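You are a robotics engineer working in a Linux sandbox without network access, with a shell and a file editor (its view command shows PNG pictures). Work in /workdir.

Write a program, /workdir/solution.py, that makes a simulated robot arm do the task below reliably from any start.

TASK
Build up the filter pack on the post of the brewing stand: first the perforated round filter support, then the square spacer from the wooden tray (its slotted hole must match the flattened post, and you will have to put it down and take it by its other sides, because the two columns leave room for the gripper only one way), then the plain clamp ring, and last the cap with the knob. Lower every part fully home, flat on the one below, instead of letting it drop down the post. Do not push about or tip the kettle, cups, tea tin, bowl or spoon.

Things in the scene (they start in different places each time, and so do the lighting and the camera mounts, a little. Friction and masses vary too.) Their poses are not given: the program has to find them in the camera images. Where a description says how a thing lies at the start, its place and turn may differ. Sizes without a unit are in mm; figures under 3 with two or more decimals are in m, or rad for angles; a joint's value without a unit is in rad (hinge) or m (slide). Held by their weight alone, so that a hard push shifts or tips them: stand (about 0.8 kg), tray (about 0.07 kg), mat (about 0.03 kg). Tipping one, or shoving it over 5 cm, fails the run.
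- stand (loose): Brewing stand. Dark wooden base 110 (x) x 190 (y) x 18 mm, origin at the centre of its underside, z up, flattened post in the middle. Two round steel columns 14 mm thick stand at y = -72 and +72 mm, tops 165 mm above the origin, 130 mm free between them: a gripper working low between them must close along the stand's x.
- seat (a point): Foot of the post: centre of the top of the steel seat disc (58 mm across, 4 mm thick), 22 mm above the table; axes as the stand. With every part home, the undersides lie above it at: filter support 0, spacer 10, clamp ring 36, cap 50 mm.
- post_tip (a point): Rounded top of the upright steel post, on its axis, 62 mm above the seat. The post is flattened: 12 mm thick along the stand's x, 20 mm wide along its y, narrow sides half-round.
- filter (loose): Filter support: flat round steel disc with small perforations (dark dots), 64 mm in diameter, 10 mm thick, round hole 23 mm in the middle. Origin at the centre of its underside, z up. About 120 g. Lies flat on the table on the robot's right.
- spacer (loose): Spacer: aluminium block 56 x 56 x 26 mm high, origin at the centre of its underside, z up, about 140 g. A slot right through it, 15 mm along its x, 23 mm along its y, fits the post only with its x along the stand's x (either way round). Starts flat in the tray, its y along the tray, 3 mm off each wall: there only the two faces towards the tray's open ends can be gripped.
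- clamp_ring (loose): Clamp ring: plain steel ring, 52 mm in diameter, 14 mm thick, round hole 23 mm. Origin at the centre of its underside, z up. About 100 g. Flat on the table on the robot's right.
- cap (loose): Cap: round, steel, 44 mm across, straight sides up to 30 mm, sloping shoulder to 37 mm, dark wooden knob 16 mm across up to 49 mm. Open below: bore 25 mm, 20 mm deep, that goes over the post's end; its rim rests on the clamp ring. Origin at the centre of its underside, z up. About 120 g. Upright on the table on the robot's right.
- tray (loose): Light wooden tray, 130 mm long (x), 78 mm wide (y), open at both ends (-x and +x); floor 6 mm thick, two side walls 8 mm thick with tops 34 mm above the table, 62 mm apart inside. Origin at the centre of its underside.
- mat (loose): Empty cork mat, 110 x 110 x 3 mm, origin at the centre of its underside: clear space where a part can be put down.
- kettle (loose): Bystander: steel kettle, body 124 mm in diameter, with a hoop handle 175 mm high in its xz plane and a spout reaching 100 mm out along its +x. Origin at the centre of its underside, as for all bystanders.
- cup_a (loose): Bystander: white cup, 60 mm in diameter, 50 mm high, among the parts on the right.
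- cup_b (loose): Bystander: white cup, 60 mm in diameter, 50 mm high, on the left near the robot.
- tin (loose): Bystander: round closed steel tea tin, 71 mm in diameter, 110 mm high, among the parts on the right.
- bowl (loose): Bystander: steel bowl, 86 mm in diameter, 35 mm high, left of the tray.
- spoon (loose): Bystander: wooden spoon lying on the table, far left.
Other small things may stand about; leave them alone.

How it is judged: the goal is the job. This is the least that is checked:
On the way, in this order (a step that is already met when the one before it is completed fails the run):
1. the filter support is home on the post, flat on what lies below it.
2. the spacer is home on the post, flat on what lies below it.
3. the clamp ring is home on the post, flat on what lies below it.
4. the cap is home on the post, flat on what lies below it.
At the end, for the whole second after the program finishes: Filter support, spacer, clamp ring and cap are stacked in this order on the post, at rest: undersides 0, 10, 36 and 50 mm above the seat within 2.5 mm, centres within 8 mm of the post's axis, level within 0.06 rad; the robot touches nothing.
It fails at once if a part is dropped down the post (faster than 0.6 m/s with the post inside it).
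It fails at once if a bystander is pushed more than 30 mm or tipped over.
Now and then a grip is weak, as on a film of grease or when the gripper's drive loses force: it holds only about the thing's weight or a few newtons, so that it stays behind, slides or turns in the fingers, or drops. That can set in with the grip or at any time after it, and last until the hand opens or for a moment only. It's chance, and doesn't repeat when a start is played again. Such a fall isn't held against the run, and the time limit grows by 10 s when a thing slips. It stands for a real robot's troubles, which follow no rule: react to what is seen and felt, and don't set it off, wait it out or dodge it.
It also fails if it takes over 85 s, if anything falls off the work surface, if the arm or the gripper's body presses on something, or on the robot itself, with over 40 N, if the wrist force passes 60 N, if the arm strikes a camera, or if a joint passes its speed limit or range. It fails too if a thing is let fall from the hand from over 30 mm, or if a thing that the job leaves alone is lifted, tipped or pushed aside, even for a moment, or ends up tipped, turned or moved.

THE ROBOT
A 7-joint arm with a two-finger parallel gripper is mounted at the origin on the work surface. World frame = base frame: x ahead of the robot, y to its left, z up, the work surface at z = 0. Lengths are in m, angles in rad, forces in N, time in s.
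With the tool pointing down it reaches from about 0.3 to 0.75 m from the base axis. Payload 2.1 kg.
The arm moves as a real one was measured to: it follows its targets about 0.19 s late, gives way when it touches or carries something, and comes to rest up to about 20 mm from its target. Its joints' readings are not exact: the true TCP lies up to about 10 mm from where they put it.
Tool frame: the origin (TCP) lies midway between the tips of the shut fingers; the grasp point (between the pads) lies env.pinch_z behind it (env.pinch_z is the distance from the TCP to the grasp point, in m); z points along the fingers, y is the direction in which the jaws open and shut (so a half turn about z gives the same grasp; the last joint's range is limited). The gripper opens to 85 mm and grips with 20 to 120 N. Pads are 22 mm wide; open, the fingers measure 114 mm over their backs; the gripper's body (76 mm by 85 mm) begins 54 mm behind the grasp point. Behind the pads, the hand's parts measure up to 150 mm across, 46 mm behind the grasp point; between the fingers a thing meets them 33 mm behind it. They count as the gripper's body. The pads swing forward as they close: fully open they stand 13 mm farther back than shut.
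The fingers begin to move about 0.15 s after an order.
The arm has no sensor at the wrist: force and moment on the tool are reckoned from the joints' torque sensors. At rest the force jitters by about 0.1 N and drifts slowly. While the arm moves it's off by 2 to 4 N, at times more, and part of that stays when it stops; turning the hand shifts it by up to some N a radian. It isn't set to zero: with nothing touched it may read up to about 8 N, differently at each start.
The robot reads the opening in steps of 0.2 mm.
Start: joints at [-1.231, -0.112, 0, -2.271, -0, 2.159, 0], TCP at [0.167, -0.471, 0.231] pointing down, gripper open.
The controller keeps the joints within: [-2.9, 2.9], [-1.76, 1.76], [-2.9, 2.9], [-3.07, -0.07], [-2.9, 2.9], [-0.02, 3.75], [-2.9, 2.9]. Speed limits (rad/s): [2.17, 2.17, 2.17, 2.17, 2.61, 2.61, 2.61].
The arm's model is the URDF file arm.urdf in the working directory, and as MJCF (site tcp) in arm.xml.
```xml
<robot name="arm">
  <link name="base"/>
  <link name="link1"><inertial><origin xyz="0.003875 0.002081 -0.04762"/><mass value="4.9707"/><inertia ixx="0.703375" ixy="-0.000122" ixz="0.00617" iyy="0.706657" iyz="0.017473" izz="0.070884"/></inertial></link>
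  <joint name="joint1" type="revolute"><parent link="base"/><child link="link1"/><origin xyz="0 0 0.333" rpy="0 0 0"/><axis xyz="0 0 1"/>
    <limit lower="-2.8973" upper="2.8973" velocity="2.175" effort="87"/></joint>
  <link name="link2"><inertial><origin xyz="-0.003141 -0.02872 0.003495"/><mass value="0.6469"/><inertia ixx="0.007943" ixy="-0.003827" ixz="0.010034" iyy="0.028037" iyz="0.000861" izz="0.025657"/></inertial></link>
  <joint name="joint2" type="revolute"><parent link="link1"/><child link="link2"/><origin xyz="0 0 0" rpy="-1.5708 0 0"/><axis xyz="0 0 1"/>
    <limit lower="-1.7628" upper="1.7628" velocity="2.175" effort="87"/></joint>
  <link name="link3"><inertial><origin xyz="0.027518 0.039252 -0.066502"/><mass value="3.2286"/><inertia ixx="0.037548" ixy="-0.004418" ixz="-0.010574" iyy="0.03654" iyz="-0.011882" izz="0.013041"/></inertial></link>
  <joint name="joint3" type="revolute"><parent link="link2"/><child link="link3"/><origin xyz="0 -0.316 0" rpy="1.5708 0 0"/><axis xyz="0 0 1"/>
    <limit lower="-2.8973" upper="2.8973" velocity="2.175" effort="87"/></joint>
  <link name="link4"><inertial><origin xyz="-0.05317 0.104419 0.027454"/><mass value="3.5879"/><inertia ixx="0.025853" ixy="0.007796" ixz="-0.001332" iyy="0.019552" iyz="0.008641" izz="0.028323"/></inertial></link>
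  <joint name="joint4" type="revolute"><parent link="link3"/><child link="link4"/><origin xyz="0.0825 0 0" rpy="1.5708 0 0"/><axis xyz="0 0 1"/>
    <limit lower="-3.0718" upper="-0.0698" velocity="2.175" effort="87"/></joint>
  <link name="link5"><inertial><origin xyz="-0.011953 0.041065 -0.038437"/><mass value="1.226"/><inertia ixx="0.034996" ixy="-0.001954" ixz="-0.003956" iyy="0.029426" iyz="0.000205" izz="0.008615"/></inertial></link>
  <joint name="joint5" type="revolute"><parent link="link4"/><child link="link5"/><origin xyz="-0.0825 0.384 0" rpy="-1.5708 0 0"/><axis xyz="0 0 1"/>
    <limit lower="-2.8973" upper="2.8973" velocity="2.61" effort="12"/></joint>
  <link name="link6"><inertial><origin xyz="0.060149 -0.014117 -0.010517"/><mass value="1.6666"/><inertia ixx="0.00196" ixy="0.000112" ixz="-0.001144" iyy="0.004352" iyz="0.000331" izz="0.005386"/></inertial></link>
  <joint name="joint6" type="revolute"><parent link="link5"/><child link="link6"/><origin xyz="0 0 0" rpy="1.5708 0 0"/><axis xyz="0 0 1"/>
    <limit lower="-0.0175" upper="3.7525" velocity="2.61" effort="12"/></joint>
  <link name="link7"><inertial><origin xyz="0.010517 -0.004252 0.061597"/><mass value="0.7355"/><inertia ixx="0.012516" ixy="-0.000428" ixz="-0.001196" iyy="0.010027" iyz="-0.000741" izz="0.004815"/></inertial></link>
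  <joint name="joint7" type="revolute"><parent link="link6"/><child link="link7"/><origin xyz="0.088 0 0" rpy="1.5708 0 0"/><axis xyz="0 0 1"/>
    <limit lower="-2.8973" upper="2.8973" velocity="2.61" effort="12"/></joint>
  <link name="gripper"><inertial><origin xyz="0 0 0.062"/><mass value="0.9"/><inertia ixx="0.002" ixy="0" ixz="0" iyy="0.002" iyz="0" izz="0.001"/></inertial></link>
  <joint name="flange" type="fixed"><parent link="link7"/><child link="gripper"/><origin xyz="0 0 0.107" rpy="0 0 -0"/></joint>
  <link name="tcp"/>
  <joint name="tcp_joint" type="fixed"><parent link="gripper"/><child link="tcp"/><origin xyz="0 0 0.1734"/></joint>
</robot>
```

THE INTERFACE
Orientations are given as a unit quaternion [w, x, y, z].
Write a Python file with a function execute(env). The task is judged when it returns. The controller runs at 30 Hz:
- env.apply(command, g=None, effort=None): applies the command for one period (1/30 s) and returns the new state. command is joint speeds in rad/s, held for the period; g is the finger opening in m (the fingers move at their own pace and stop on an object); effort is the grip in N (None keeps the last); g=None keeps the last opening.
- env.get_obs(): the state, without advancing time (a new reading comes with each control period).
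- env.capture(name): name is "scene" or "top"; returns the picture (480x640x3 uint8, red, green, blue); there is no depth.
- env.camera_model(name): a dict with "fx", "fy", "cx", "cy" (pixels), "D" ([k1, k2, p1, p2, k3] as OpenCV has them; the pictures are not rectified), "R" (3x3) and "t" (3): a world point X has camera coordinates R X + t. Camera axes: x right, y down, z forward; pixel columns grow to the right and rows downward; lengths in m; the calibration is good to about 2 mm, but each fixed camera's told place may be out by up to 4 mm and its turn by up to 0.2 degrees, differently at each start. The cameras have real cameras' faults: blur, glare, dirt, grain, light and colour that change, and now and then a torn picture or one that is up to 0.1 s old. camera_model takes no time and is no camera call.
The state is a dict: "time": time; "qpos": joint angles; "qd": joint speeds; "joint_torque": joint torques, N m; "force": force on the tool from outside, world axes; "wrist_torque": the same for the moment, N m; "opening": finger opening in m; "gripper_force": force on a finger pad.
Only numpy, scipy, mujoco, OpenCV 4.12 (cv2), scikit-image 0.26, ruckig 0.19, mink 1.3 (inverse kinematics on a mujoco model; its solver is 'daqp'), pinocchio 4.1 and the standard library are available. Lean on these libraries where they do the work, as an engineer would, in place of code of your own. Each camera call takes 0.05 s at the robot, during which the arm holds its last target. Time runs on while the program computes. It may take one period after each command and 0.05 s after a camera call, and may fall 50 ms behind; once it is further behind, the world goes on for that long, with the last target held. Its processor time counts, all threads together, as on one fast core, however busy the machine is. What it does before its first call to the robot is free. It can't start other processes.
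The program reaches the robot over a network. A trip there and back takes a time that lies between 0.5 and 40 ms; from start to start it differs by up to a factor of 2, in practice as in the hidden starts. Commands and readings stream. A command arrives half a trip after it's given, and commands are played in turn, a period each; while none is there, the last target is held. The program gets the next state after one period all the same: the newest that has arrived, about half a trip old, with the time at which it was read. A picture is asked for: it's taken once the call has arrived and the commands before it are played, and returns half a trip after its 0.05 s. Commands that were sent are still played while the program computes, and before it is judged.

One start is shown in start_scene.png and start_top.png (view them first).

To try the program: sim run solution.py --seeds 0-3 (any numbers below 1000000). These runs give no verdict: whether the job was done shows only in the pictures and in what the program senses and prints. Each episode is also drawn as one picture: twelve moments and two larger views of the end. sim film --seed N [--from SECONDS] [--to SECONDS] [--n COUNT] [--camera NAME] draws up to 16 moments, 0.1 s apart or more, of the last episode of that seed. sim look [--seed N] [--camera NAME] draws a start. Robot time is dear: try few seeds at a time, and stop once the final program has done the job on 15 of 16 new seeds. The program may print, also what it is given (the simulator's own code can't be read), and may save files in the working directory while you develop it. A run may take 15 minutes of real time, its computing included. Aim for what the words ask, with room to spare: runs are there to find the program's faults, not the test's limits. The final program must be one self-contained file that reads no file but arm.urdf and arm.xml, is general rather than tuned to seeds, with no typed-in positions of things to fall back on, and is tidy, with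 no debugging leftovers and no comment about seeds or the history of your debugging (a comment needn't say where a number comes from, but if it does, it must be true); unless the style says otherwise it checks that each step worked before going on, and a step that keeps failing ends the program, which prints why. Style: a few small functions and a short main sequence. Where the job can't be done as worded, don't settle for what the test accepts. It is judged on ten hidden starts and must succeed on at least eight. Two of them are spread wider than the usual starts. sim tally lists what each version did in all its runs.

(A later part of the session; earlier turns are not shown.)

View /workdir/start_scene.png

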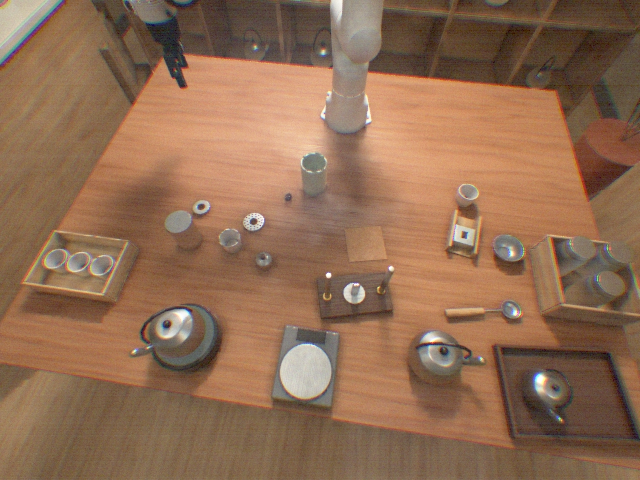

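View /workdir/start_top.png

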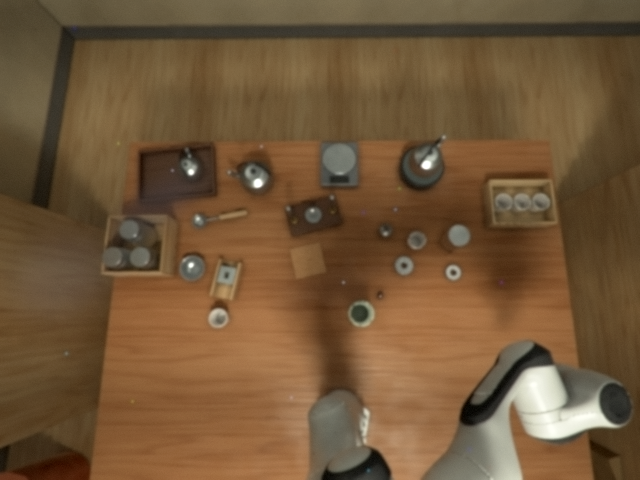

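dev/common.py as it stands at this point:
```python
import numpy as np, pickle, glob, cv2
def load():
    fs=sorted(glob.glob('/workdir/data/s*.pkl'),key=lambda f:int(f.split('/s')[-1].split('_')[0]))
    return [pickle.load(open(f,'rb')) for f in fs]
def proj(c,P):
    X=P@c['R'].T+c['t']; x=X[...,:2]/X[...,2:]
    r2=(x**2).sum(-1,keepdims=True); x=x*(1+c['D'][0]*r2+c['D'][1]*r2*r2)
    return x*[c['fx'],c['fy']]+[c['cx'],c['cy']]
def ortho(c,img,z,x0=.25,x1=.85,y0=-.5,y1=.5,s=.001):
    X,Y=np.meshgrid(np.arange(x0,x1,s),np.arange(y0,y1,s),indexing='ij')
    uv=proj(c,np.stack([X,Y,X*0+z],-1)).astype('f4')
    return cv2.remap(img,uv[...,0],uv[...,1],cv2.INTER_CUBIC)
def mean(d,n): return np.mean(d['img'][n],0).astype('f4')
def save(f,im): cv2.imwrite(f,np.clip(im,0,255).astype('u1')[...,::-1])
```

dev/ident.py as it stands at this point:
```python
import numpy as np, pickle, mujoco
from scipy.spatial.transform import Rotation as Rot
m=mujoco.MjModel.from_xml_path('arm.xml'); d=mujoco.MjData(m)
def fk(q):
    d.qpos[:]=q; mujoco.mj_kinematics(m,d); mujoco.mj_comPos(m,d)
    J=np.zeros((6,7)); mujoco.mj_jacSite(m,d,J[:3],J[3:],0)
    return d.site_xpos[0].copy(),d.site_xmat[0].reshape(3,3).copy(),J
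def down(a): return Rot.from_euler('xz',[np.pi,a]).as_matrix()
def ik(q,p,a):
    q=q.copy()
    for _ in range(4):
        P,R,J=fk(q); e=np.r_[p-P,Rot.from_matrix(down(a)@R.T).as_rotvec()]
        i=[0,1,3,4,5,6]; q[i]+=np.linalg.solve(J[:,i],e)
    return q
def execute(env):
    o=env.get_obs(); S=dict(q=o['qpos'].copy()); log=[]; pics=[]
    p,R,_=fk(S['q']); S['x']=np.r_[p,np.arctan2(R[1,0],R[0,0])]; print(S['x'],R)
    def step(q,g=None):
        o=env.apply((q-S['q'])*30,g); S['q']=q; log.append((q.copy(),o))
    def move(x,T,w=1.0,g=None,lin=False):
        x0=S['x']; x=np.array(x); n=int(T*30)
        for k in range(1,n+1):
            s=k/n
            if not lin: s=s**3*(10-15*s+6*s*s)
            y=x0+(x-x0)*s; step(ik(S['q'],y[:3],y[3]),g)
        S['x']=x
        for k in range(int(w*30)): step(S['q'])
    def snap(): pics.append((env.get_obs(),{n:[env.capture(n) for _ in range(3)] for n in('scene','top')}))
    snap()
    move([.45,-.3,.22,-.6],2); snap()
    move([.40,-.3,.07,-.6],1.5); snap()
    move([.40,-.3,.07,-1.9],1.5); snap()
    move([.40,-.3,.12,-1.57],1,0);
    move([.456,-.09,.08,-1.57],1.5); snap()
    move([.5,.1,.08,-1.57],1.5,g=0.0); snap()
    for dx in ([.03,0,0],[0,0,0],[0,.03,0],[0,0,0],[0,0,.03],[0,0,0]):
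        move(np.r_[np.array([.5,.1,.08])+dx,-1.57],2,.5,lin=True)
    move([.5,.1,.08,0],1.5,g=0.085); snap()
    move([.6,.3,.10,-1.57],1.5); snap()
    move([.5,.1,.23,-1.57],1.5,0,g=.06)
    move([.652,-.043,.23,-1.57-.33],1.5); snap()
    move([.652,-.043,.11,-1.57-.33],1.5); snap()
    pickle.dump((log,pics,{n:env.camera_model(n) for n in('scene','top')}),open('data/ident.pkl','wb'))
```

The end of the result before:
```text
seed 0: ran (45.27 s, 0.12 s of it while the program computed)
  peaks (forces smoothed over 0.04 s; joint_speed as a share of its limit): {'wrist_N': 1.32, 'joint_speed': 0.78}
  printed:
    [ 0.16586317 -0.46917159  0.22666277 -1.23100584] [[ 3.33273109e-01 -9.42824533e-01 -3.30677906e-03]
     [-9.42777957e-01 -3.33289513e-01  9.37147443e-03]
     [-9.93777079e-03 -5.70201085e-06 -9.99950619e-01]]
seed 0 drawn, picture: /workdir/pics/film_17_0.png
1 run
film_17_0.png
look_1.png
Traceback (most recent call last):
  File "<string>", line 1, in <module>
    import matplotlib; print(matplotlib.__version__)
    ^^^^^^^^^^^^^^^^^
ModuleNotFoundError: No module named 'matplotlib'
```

```bash
cd /workdir; cat >> dev/common.py <<'E'
def plot(f,t,rows,W=1800,H=170):
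    out=[]; cols=[(220,0,0),(0,150,0),(0,0,255),(200,120,0),(150,0,150),(0,150,150),(0,0,0)]
    for name,Y in rows:
        Y=np.asarray(Y,float).reshape(len(t),-1); im=np.full((H,W,3),255,'u1'); lo,hi=np.nanmin(Y),np.nanmax(Y)+1e-9
        X=(t-t[0])/(t[-1]-t[0])*(W-1); fy=lambda y:(H-5-(y-lo)/(hi-lo)*(H-10))
        for s in range(int(t[0])+1,int(t[-1])+1):
            x=int((s-t[0])/(t[-1]-t[0])*(W-1)); cv2.line(im,(x,0),(x,H),(225,)*3); cv2.putText(im,str(s),(x,H-3),0,.35,(90,)*3)
        if lo<0<hi: cv2.line(im,(0,int(fy(0))),(W,int(fy(0))),(170,)*3)
        for k in range(Y.shape[1]): cv2.polylines(im,[np.c_[X,fy(Y[:,k])].astype('i4')],False,cols[k],1,cv2.LINE_AA)
        cv2.putText(im,'%s [%.4g, %.4g]'%(name,lo,hi),(5,14),0,.5,(0,0,0)); im[-1]=0; out.append(im)
    save(f,np.vstack(out))
E
cat > dev/an.py <<'E'
import sys; sys.path.insert(0,'dev')
from common import *; from ident import fk,Rot
log,pics,cams=pickle.load(open('data/ident.pkl','rb'))
qc=np.array([l[0] for l in log]); G=lambda k:np.array([l[1][k] for l in log]); t=G('time'); q=G('qpos')
pc=np.array([fk(x)[0] for x in qc]); p=np.array([fk(x)[0] for x in q])
qd=np.vstack([qc[:1].repeat(6,0),qc[:-6]]); pd=np.array([fk(x)[0] for x in qd])
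plot('dev/a.png',t,[('p',p),('p-pdelayed mm',(p-pd)*1e3)]+[('q%d err mrad, vel'%(i+1),np.c_[(q-qd)[:,i]*1e3,np.clip(np.gradient(qc[:,i])*3000,-10,10)]) for i in range(7)]+[('F',G('force')),('M',G('wrist_torque')),('open',G('opening'))],H=150)
T=[]
for o,im in pics:
    r=[]
    for n in im:
        u=proj(cams[n],fk(o['qpos'])[0]+[0,0,.04]); a=np.mean(im[n],0).astype('f4')
        c=cv2.resize(cv2.getRectSubPix(a,(130,130),tuple(u)),None,fx=3,fy=3,interpolation=cv2.INTER_CUBIC)
        v=(proj(cams[n],fk(o['qpos'])[0])-u+65)*3; cv2.circle(c,tuple(v.astype(int)),2,(0,255,0),-1); r.append(c)
    T.append(np.vstack(r))
save('dev/b.png',np.vstack([np.hstack(T[:5]),np.hstack(T[5:])]))
E
python dev/an.py
```

View /workdir/dev/a.png

View /workdir/dev/b.png

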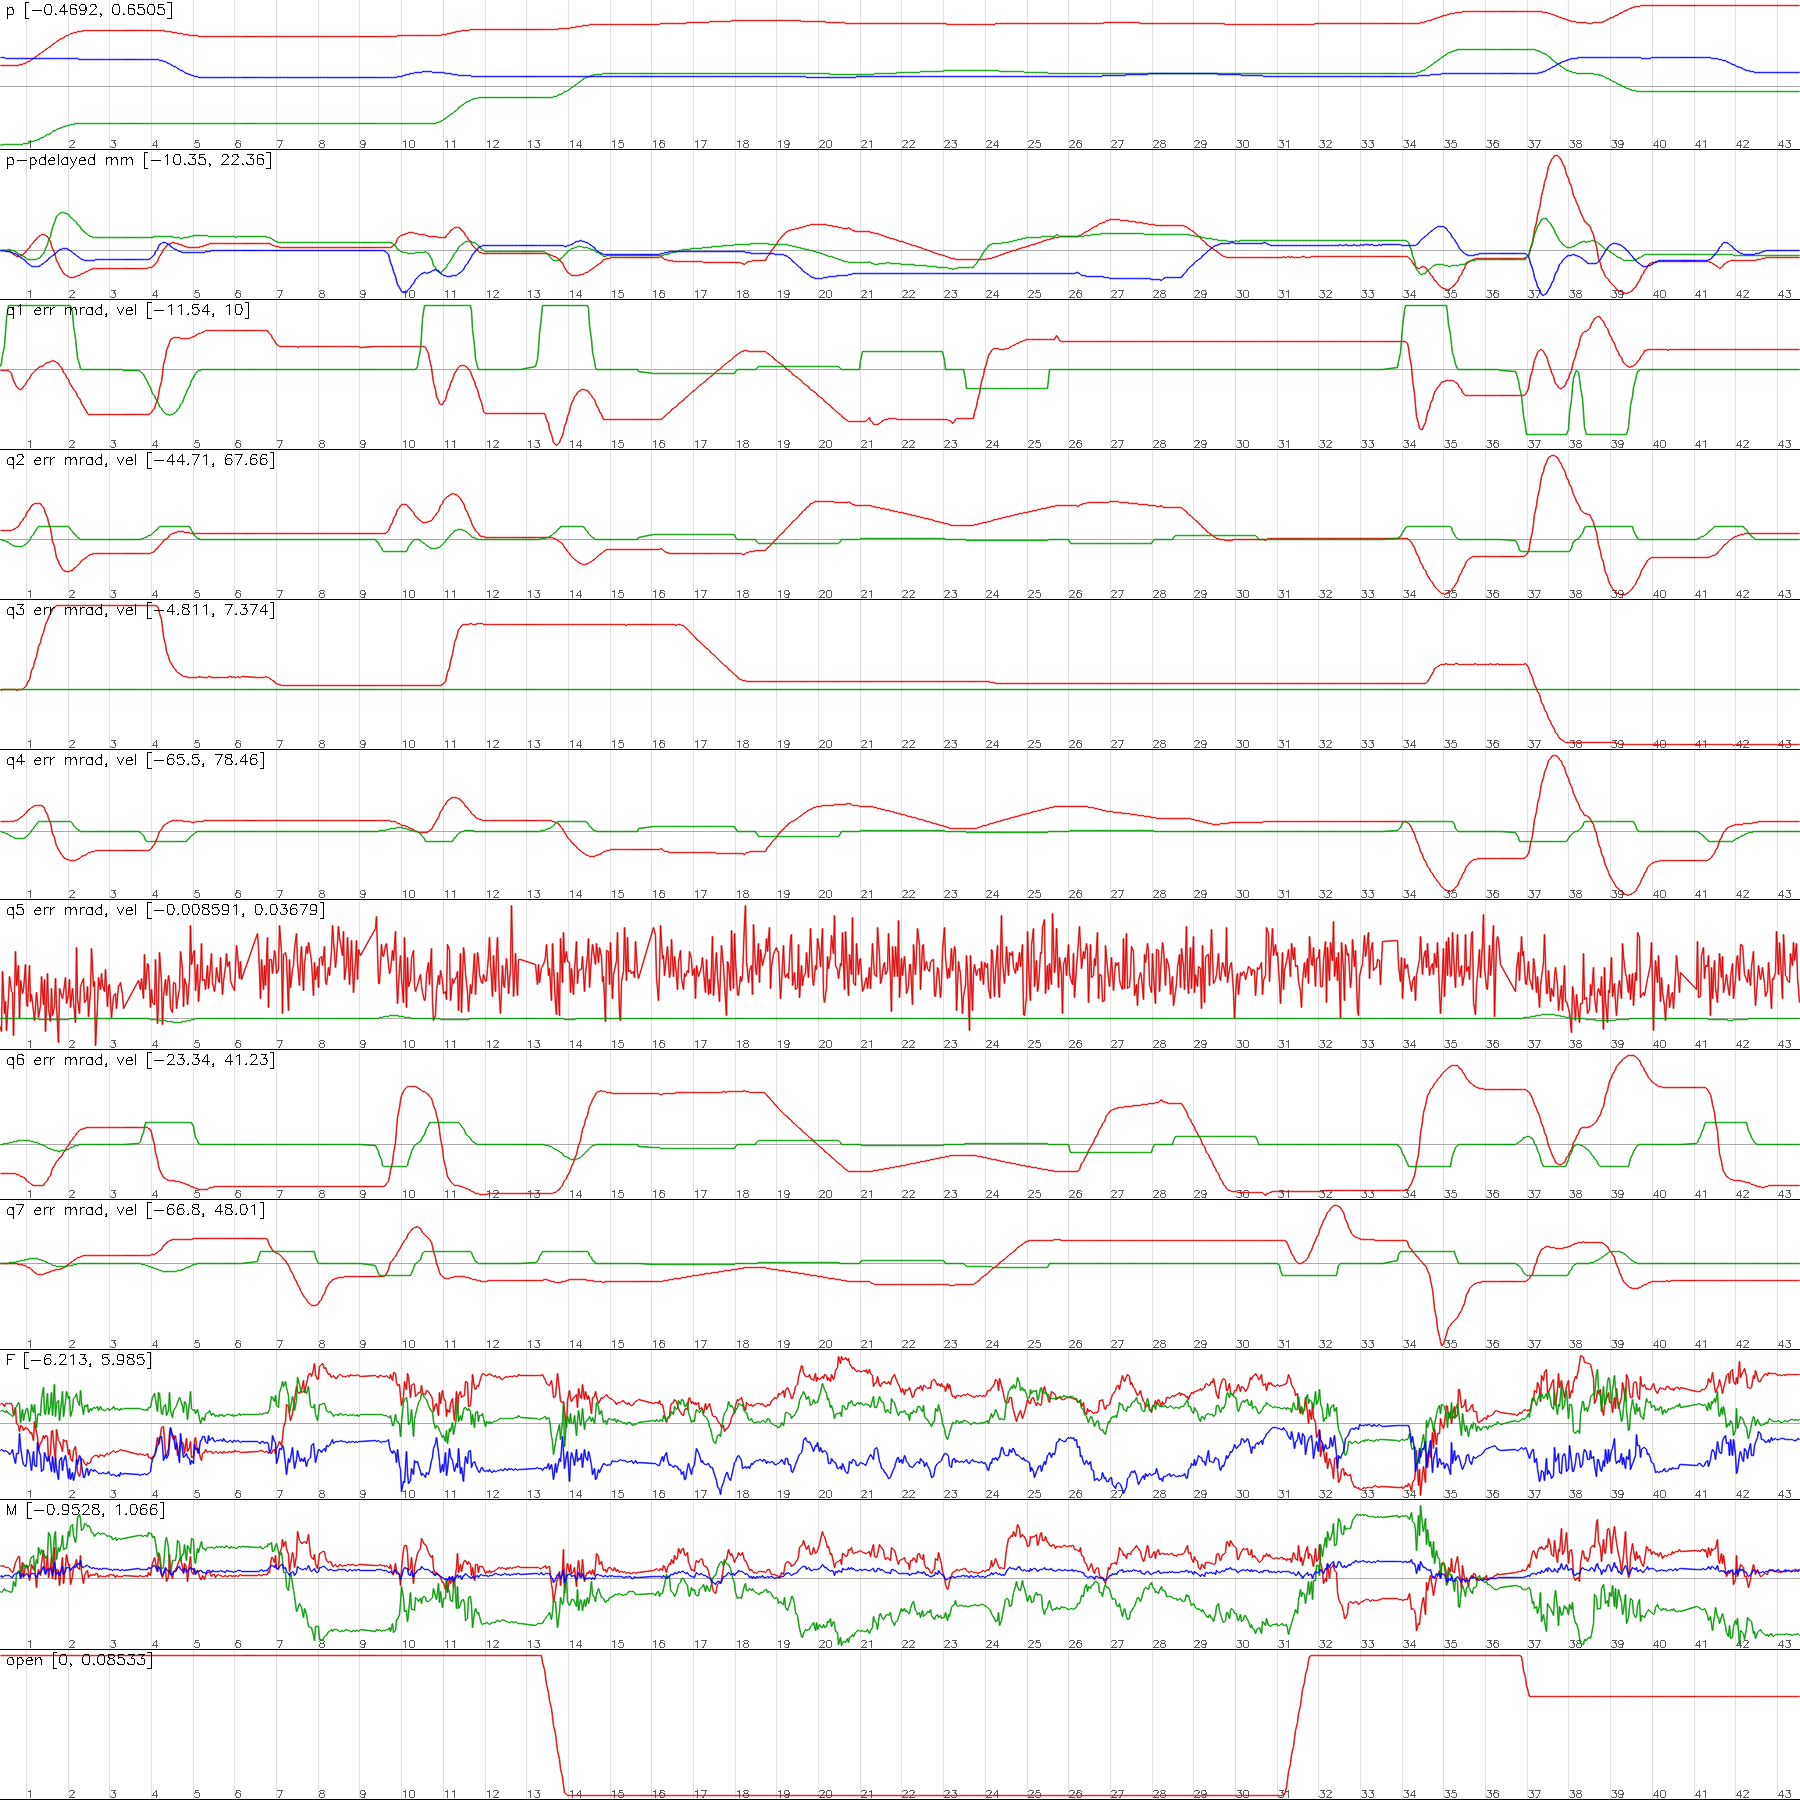

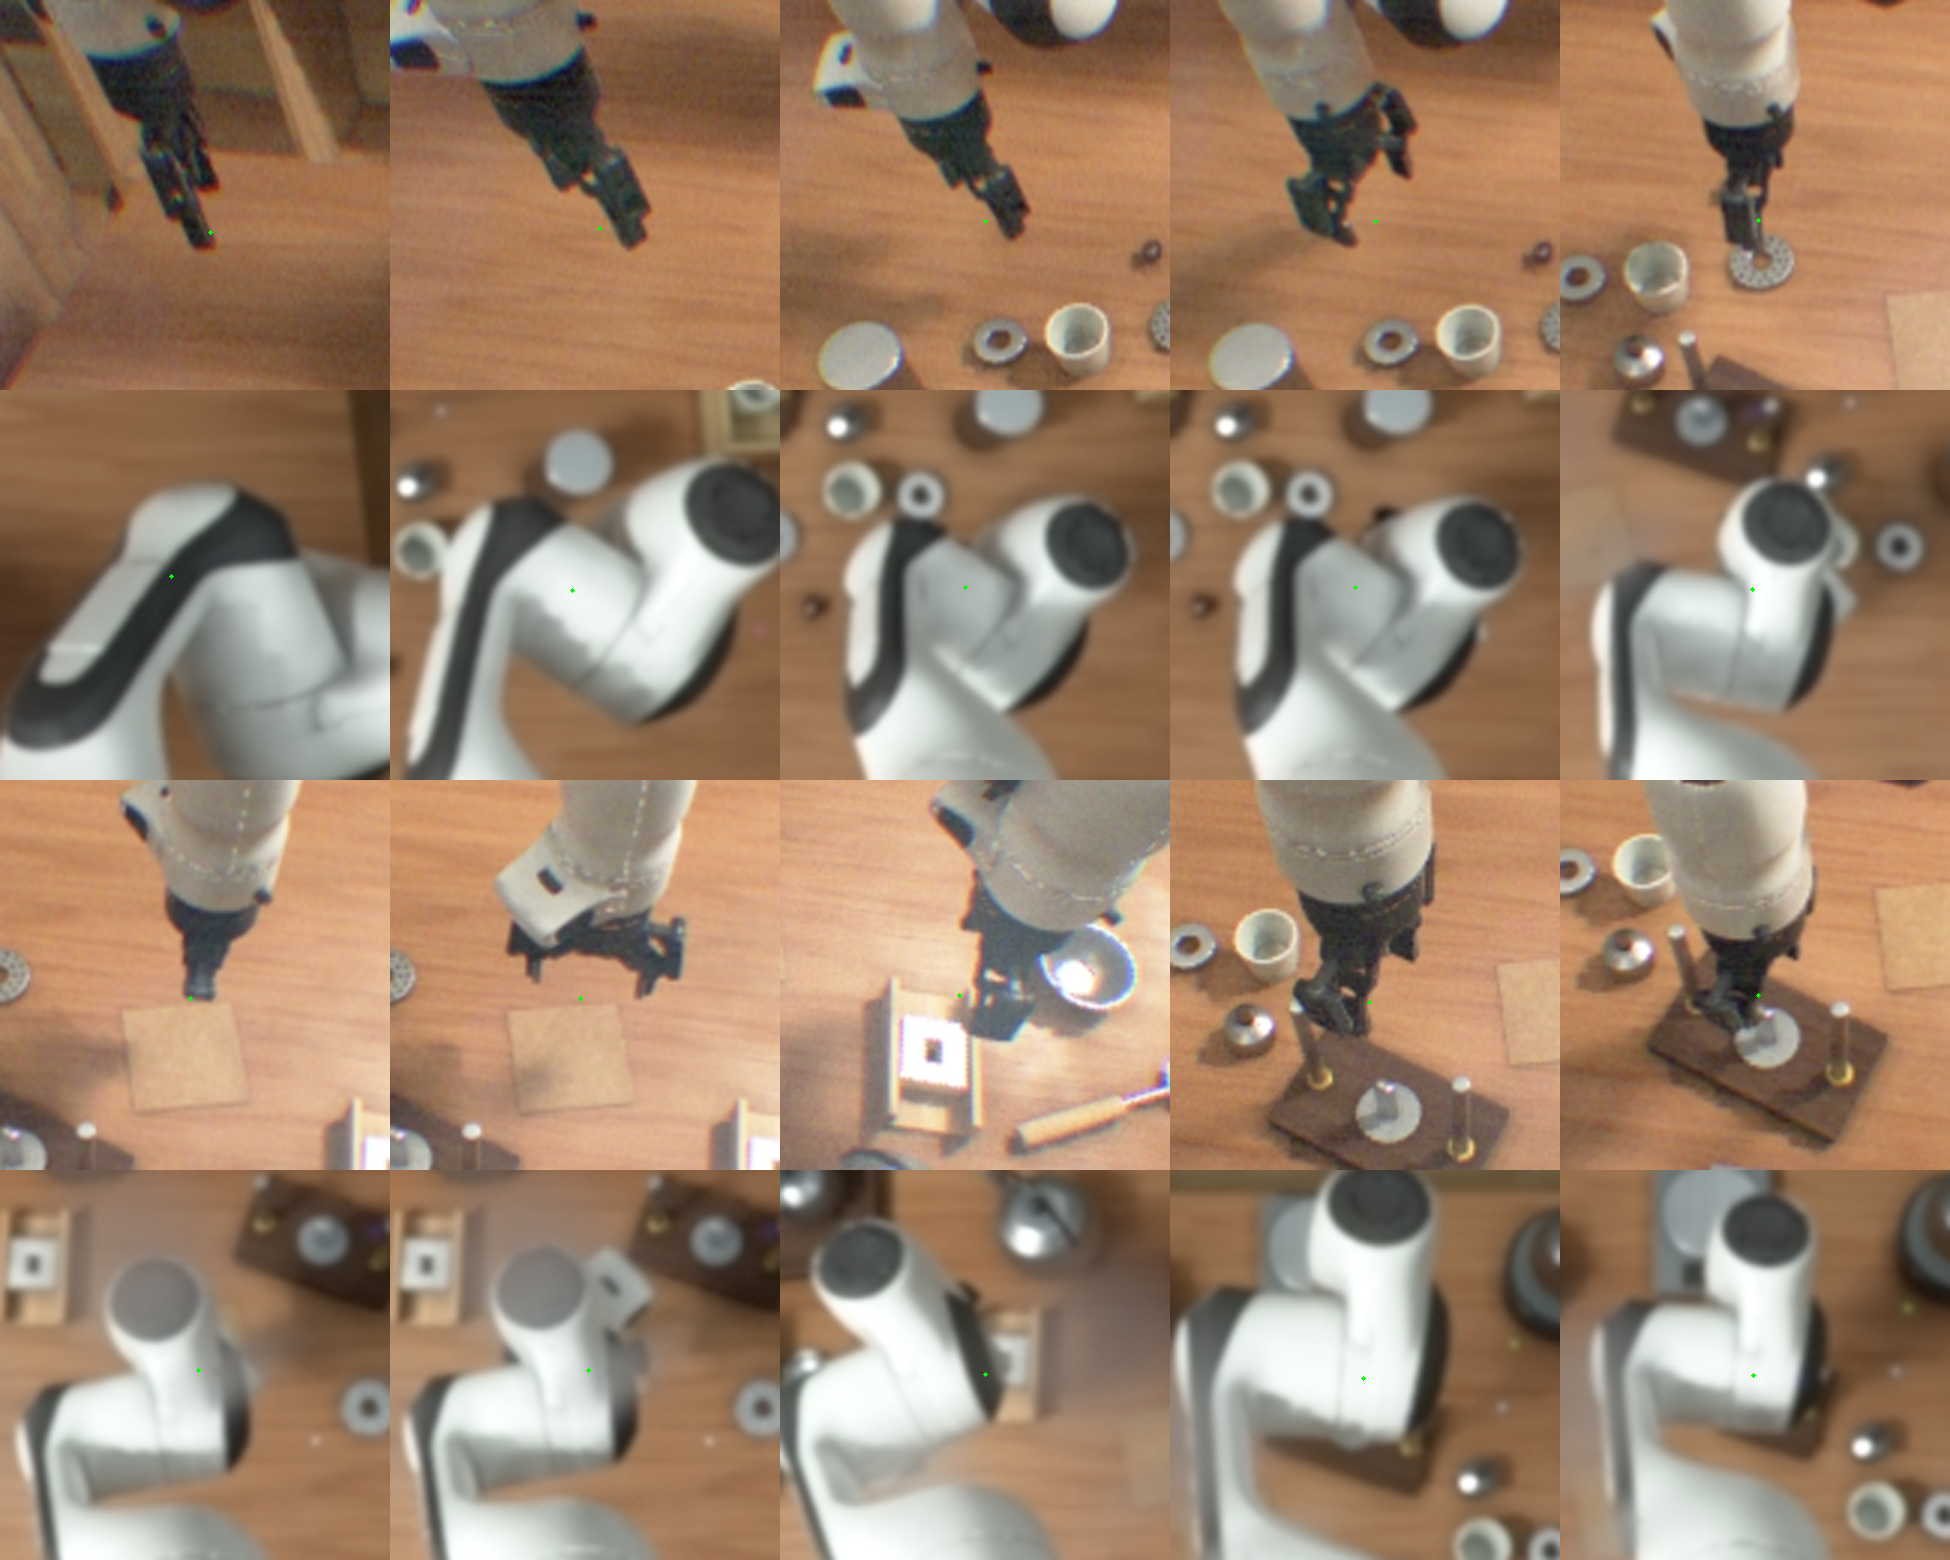

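```bash
cd /workdir; cat > dev/an2.py <<'E'
import sys; sys.path.insert(0,'dev')
from common import *; from ident import fk,Rot,m,d,mujoco
from scipy.optimize import least_squares
from scipy.signal import savgol_filter as sg
np.set_printoptions(precision=3,suppress=True,linewidth=150)
log,pics,cams=pickle.load(open('data/ident.pkl','rb'))
qc=np.array([l[0] for l in log]); G=lambda k:np.array([l[1][k] for l in log]); t=G('time'); q=G('qpos')
print(np.diff(t)[85:100],np.std(G('qd')[75:88],0))
v=np.gradient(q,t,axis=0); a=np.gradient(v,t,axis=0)
J=[];M=[]
for x in q:
    J.append(fk(x)[2]); mujoco.mj_forward(m,d); MM=np.zeros((7,7))
    for i in range(7): mujoco.mj_mulM(m,d,MM[i],np.eye(7)[i])
    M.append(MM)
J=np.array(J);M=np.array(M); Ma=np.einsum('nij,nj->ni',M,a)
def tau(P):
    dl=P[0]; Kq=P[1:8];Dq=P[8:15];Kx=np.repeat(P[15:17],3);Dx=np.repeat(P[17:19],3)
    e=np.array([np.interp(t-dl,t,qc[:,i]) for i in range(7)]).T-q
    return Kq*e-Dq*v+np.einsum('nji,nj->ni',J,Kx*np.einsum('nij,nj->ni',J,e)-Dx*np.einsum('nij,nj->ni',J,v))-Ma
P0=np.array([.03,40,30,50,25,35,25,10,4,6,5,5,3,2,1,400,15,37,2.])
mv=abs(v)>.008
def res(P,pr=False):
    T=tau(P); r=[]
    for i in range(7):
        k=mv[:,i]
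        if k.sum()<5: continue
        A=np.c_[np.sign(v[k,i]),np.ones(k.sum())]; c=np.linalg.lstsq(A,T[k,i],rcond=None)[0]; r.append((T[k,i]-A@c)/abs(c[0]))
        if pr: print(i+1,c,np.std(r[-1]))
    return np.r_[np.concatenate(r),(P/P0-1)[1:]*.7]
res(P0,1)
P=least_squares(res,P0,x_scale=P0,loss='soft_l1',f_scale=.2).x; print(P); res(P,1)
T=tau(P)
plot('dev/a.png',t,[('tau%d'%(i+1),np.c_[T[:,i],np.clip(v[:,i]*20,-.3,.3)]) for i in range(7)])
E
python dev/an2.py
```

View /workdir/dev/a.png

```text
[0.033 0.033 0.033 0.033 0.367 0.033 0.033 0.033 0.033 0.033 0.033 0.033 0.033 0.033 0.033] [0.001 0.001 0.002 0.001 0.001 0.002 0.001]
1 [2.077 0.386] 0.6088343744206504
2 [ 1.107 -0.834] 0.6482740849830273
3 [2.522 0.621] 0.21353970716470688
4 [1.794 0.472] 0.6706759874574452
6 [0.813 0.118] 0.9828425599138424
7 [ 0.873 -0.02 ] 0.9836321686740999
[  0.074  93.455  65.294  95.937  25.319  35.     76.541   7.443  13.009  11.806   4.465   7.406   3.      7.633   0.944 266.089   6.046  14.298
   0.83 ]
1 [1.127 0.171] 0.21262783929432783
2 [ 1.329 -0.948] 0.11782192735538996
3 [1.077 0.279] 0.20289015950342562
4 [0.846 0.185] 0.35075364472741527
6 [ 1.758 -0.045] 0.13250166851462475
7 [ 0.211 -0.012] 0.33938321657059023
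```

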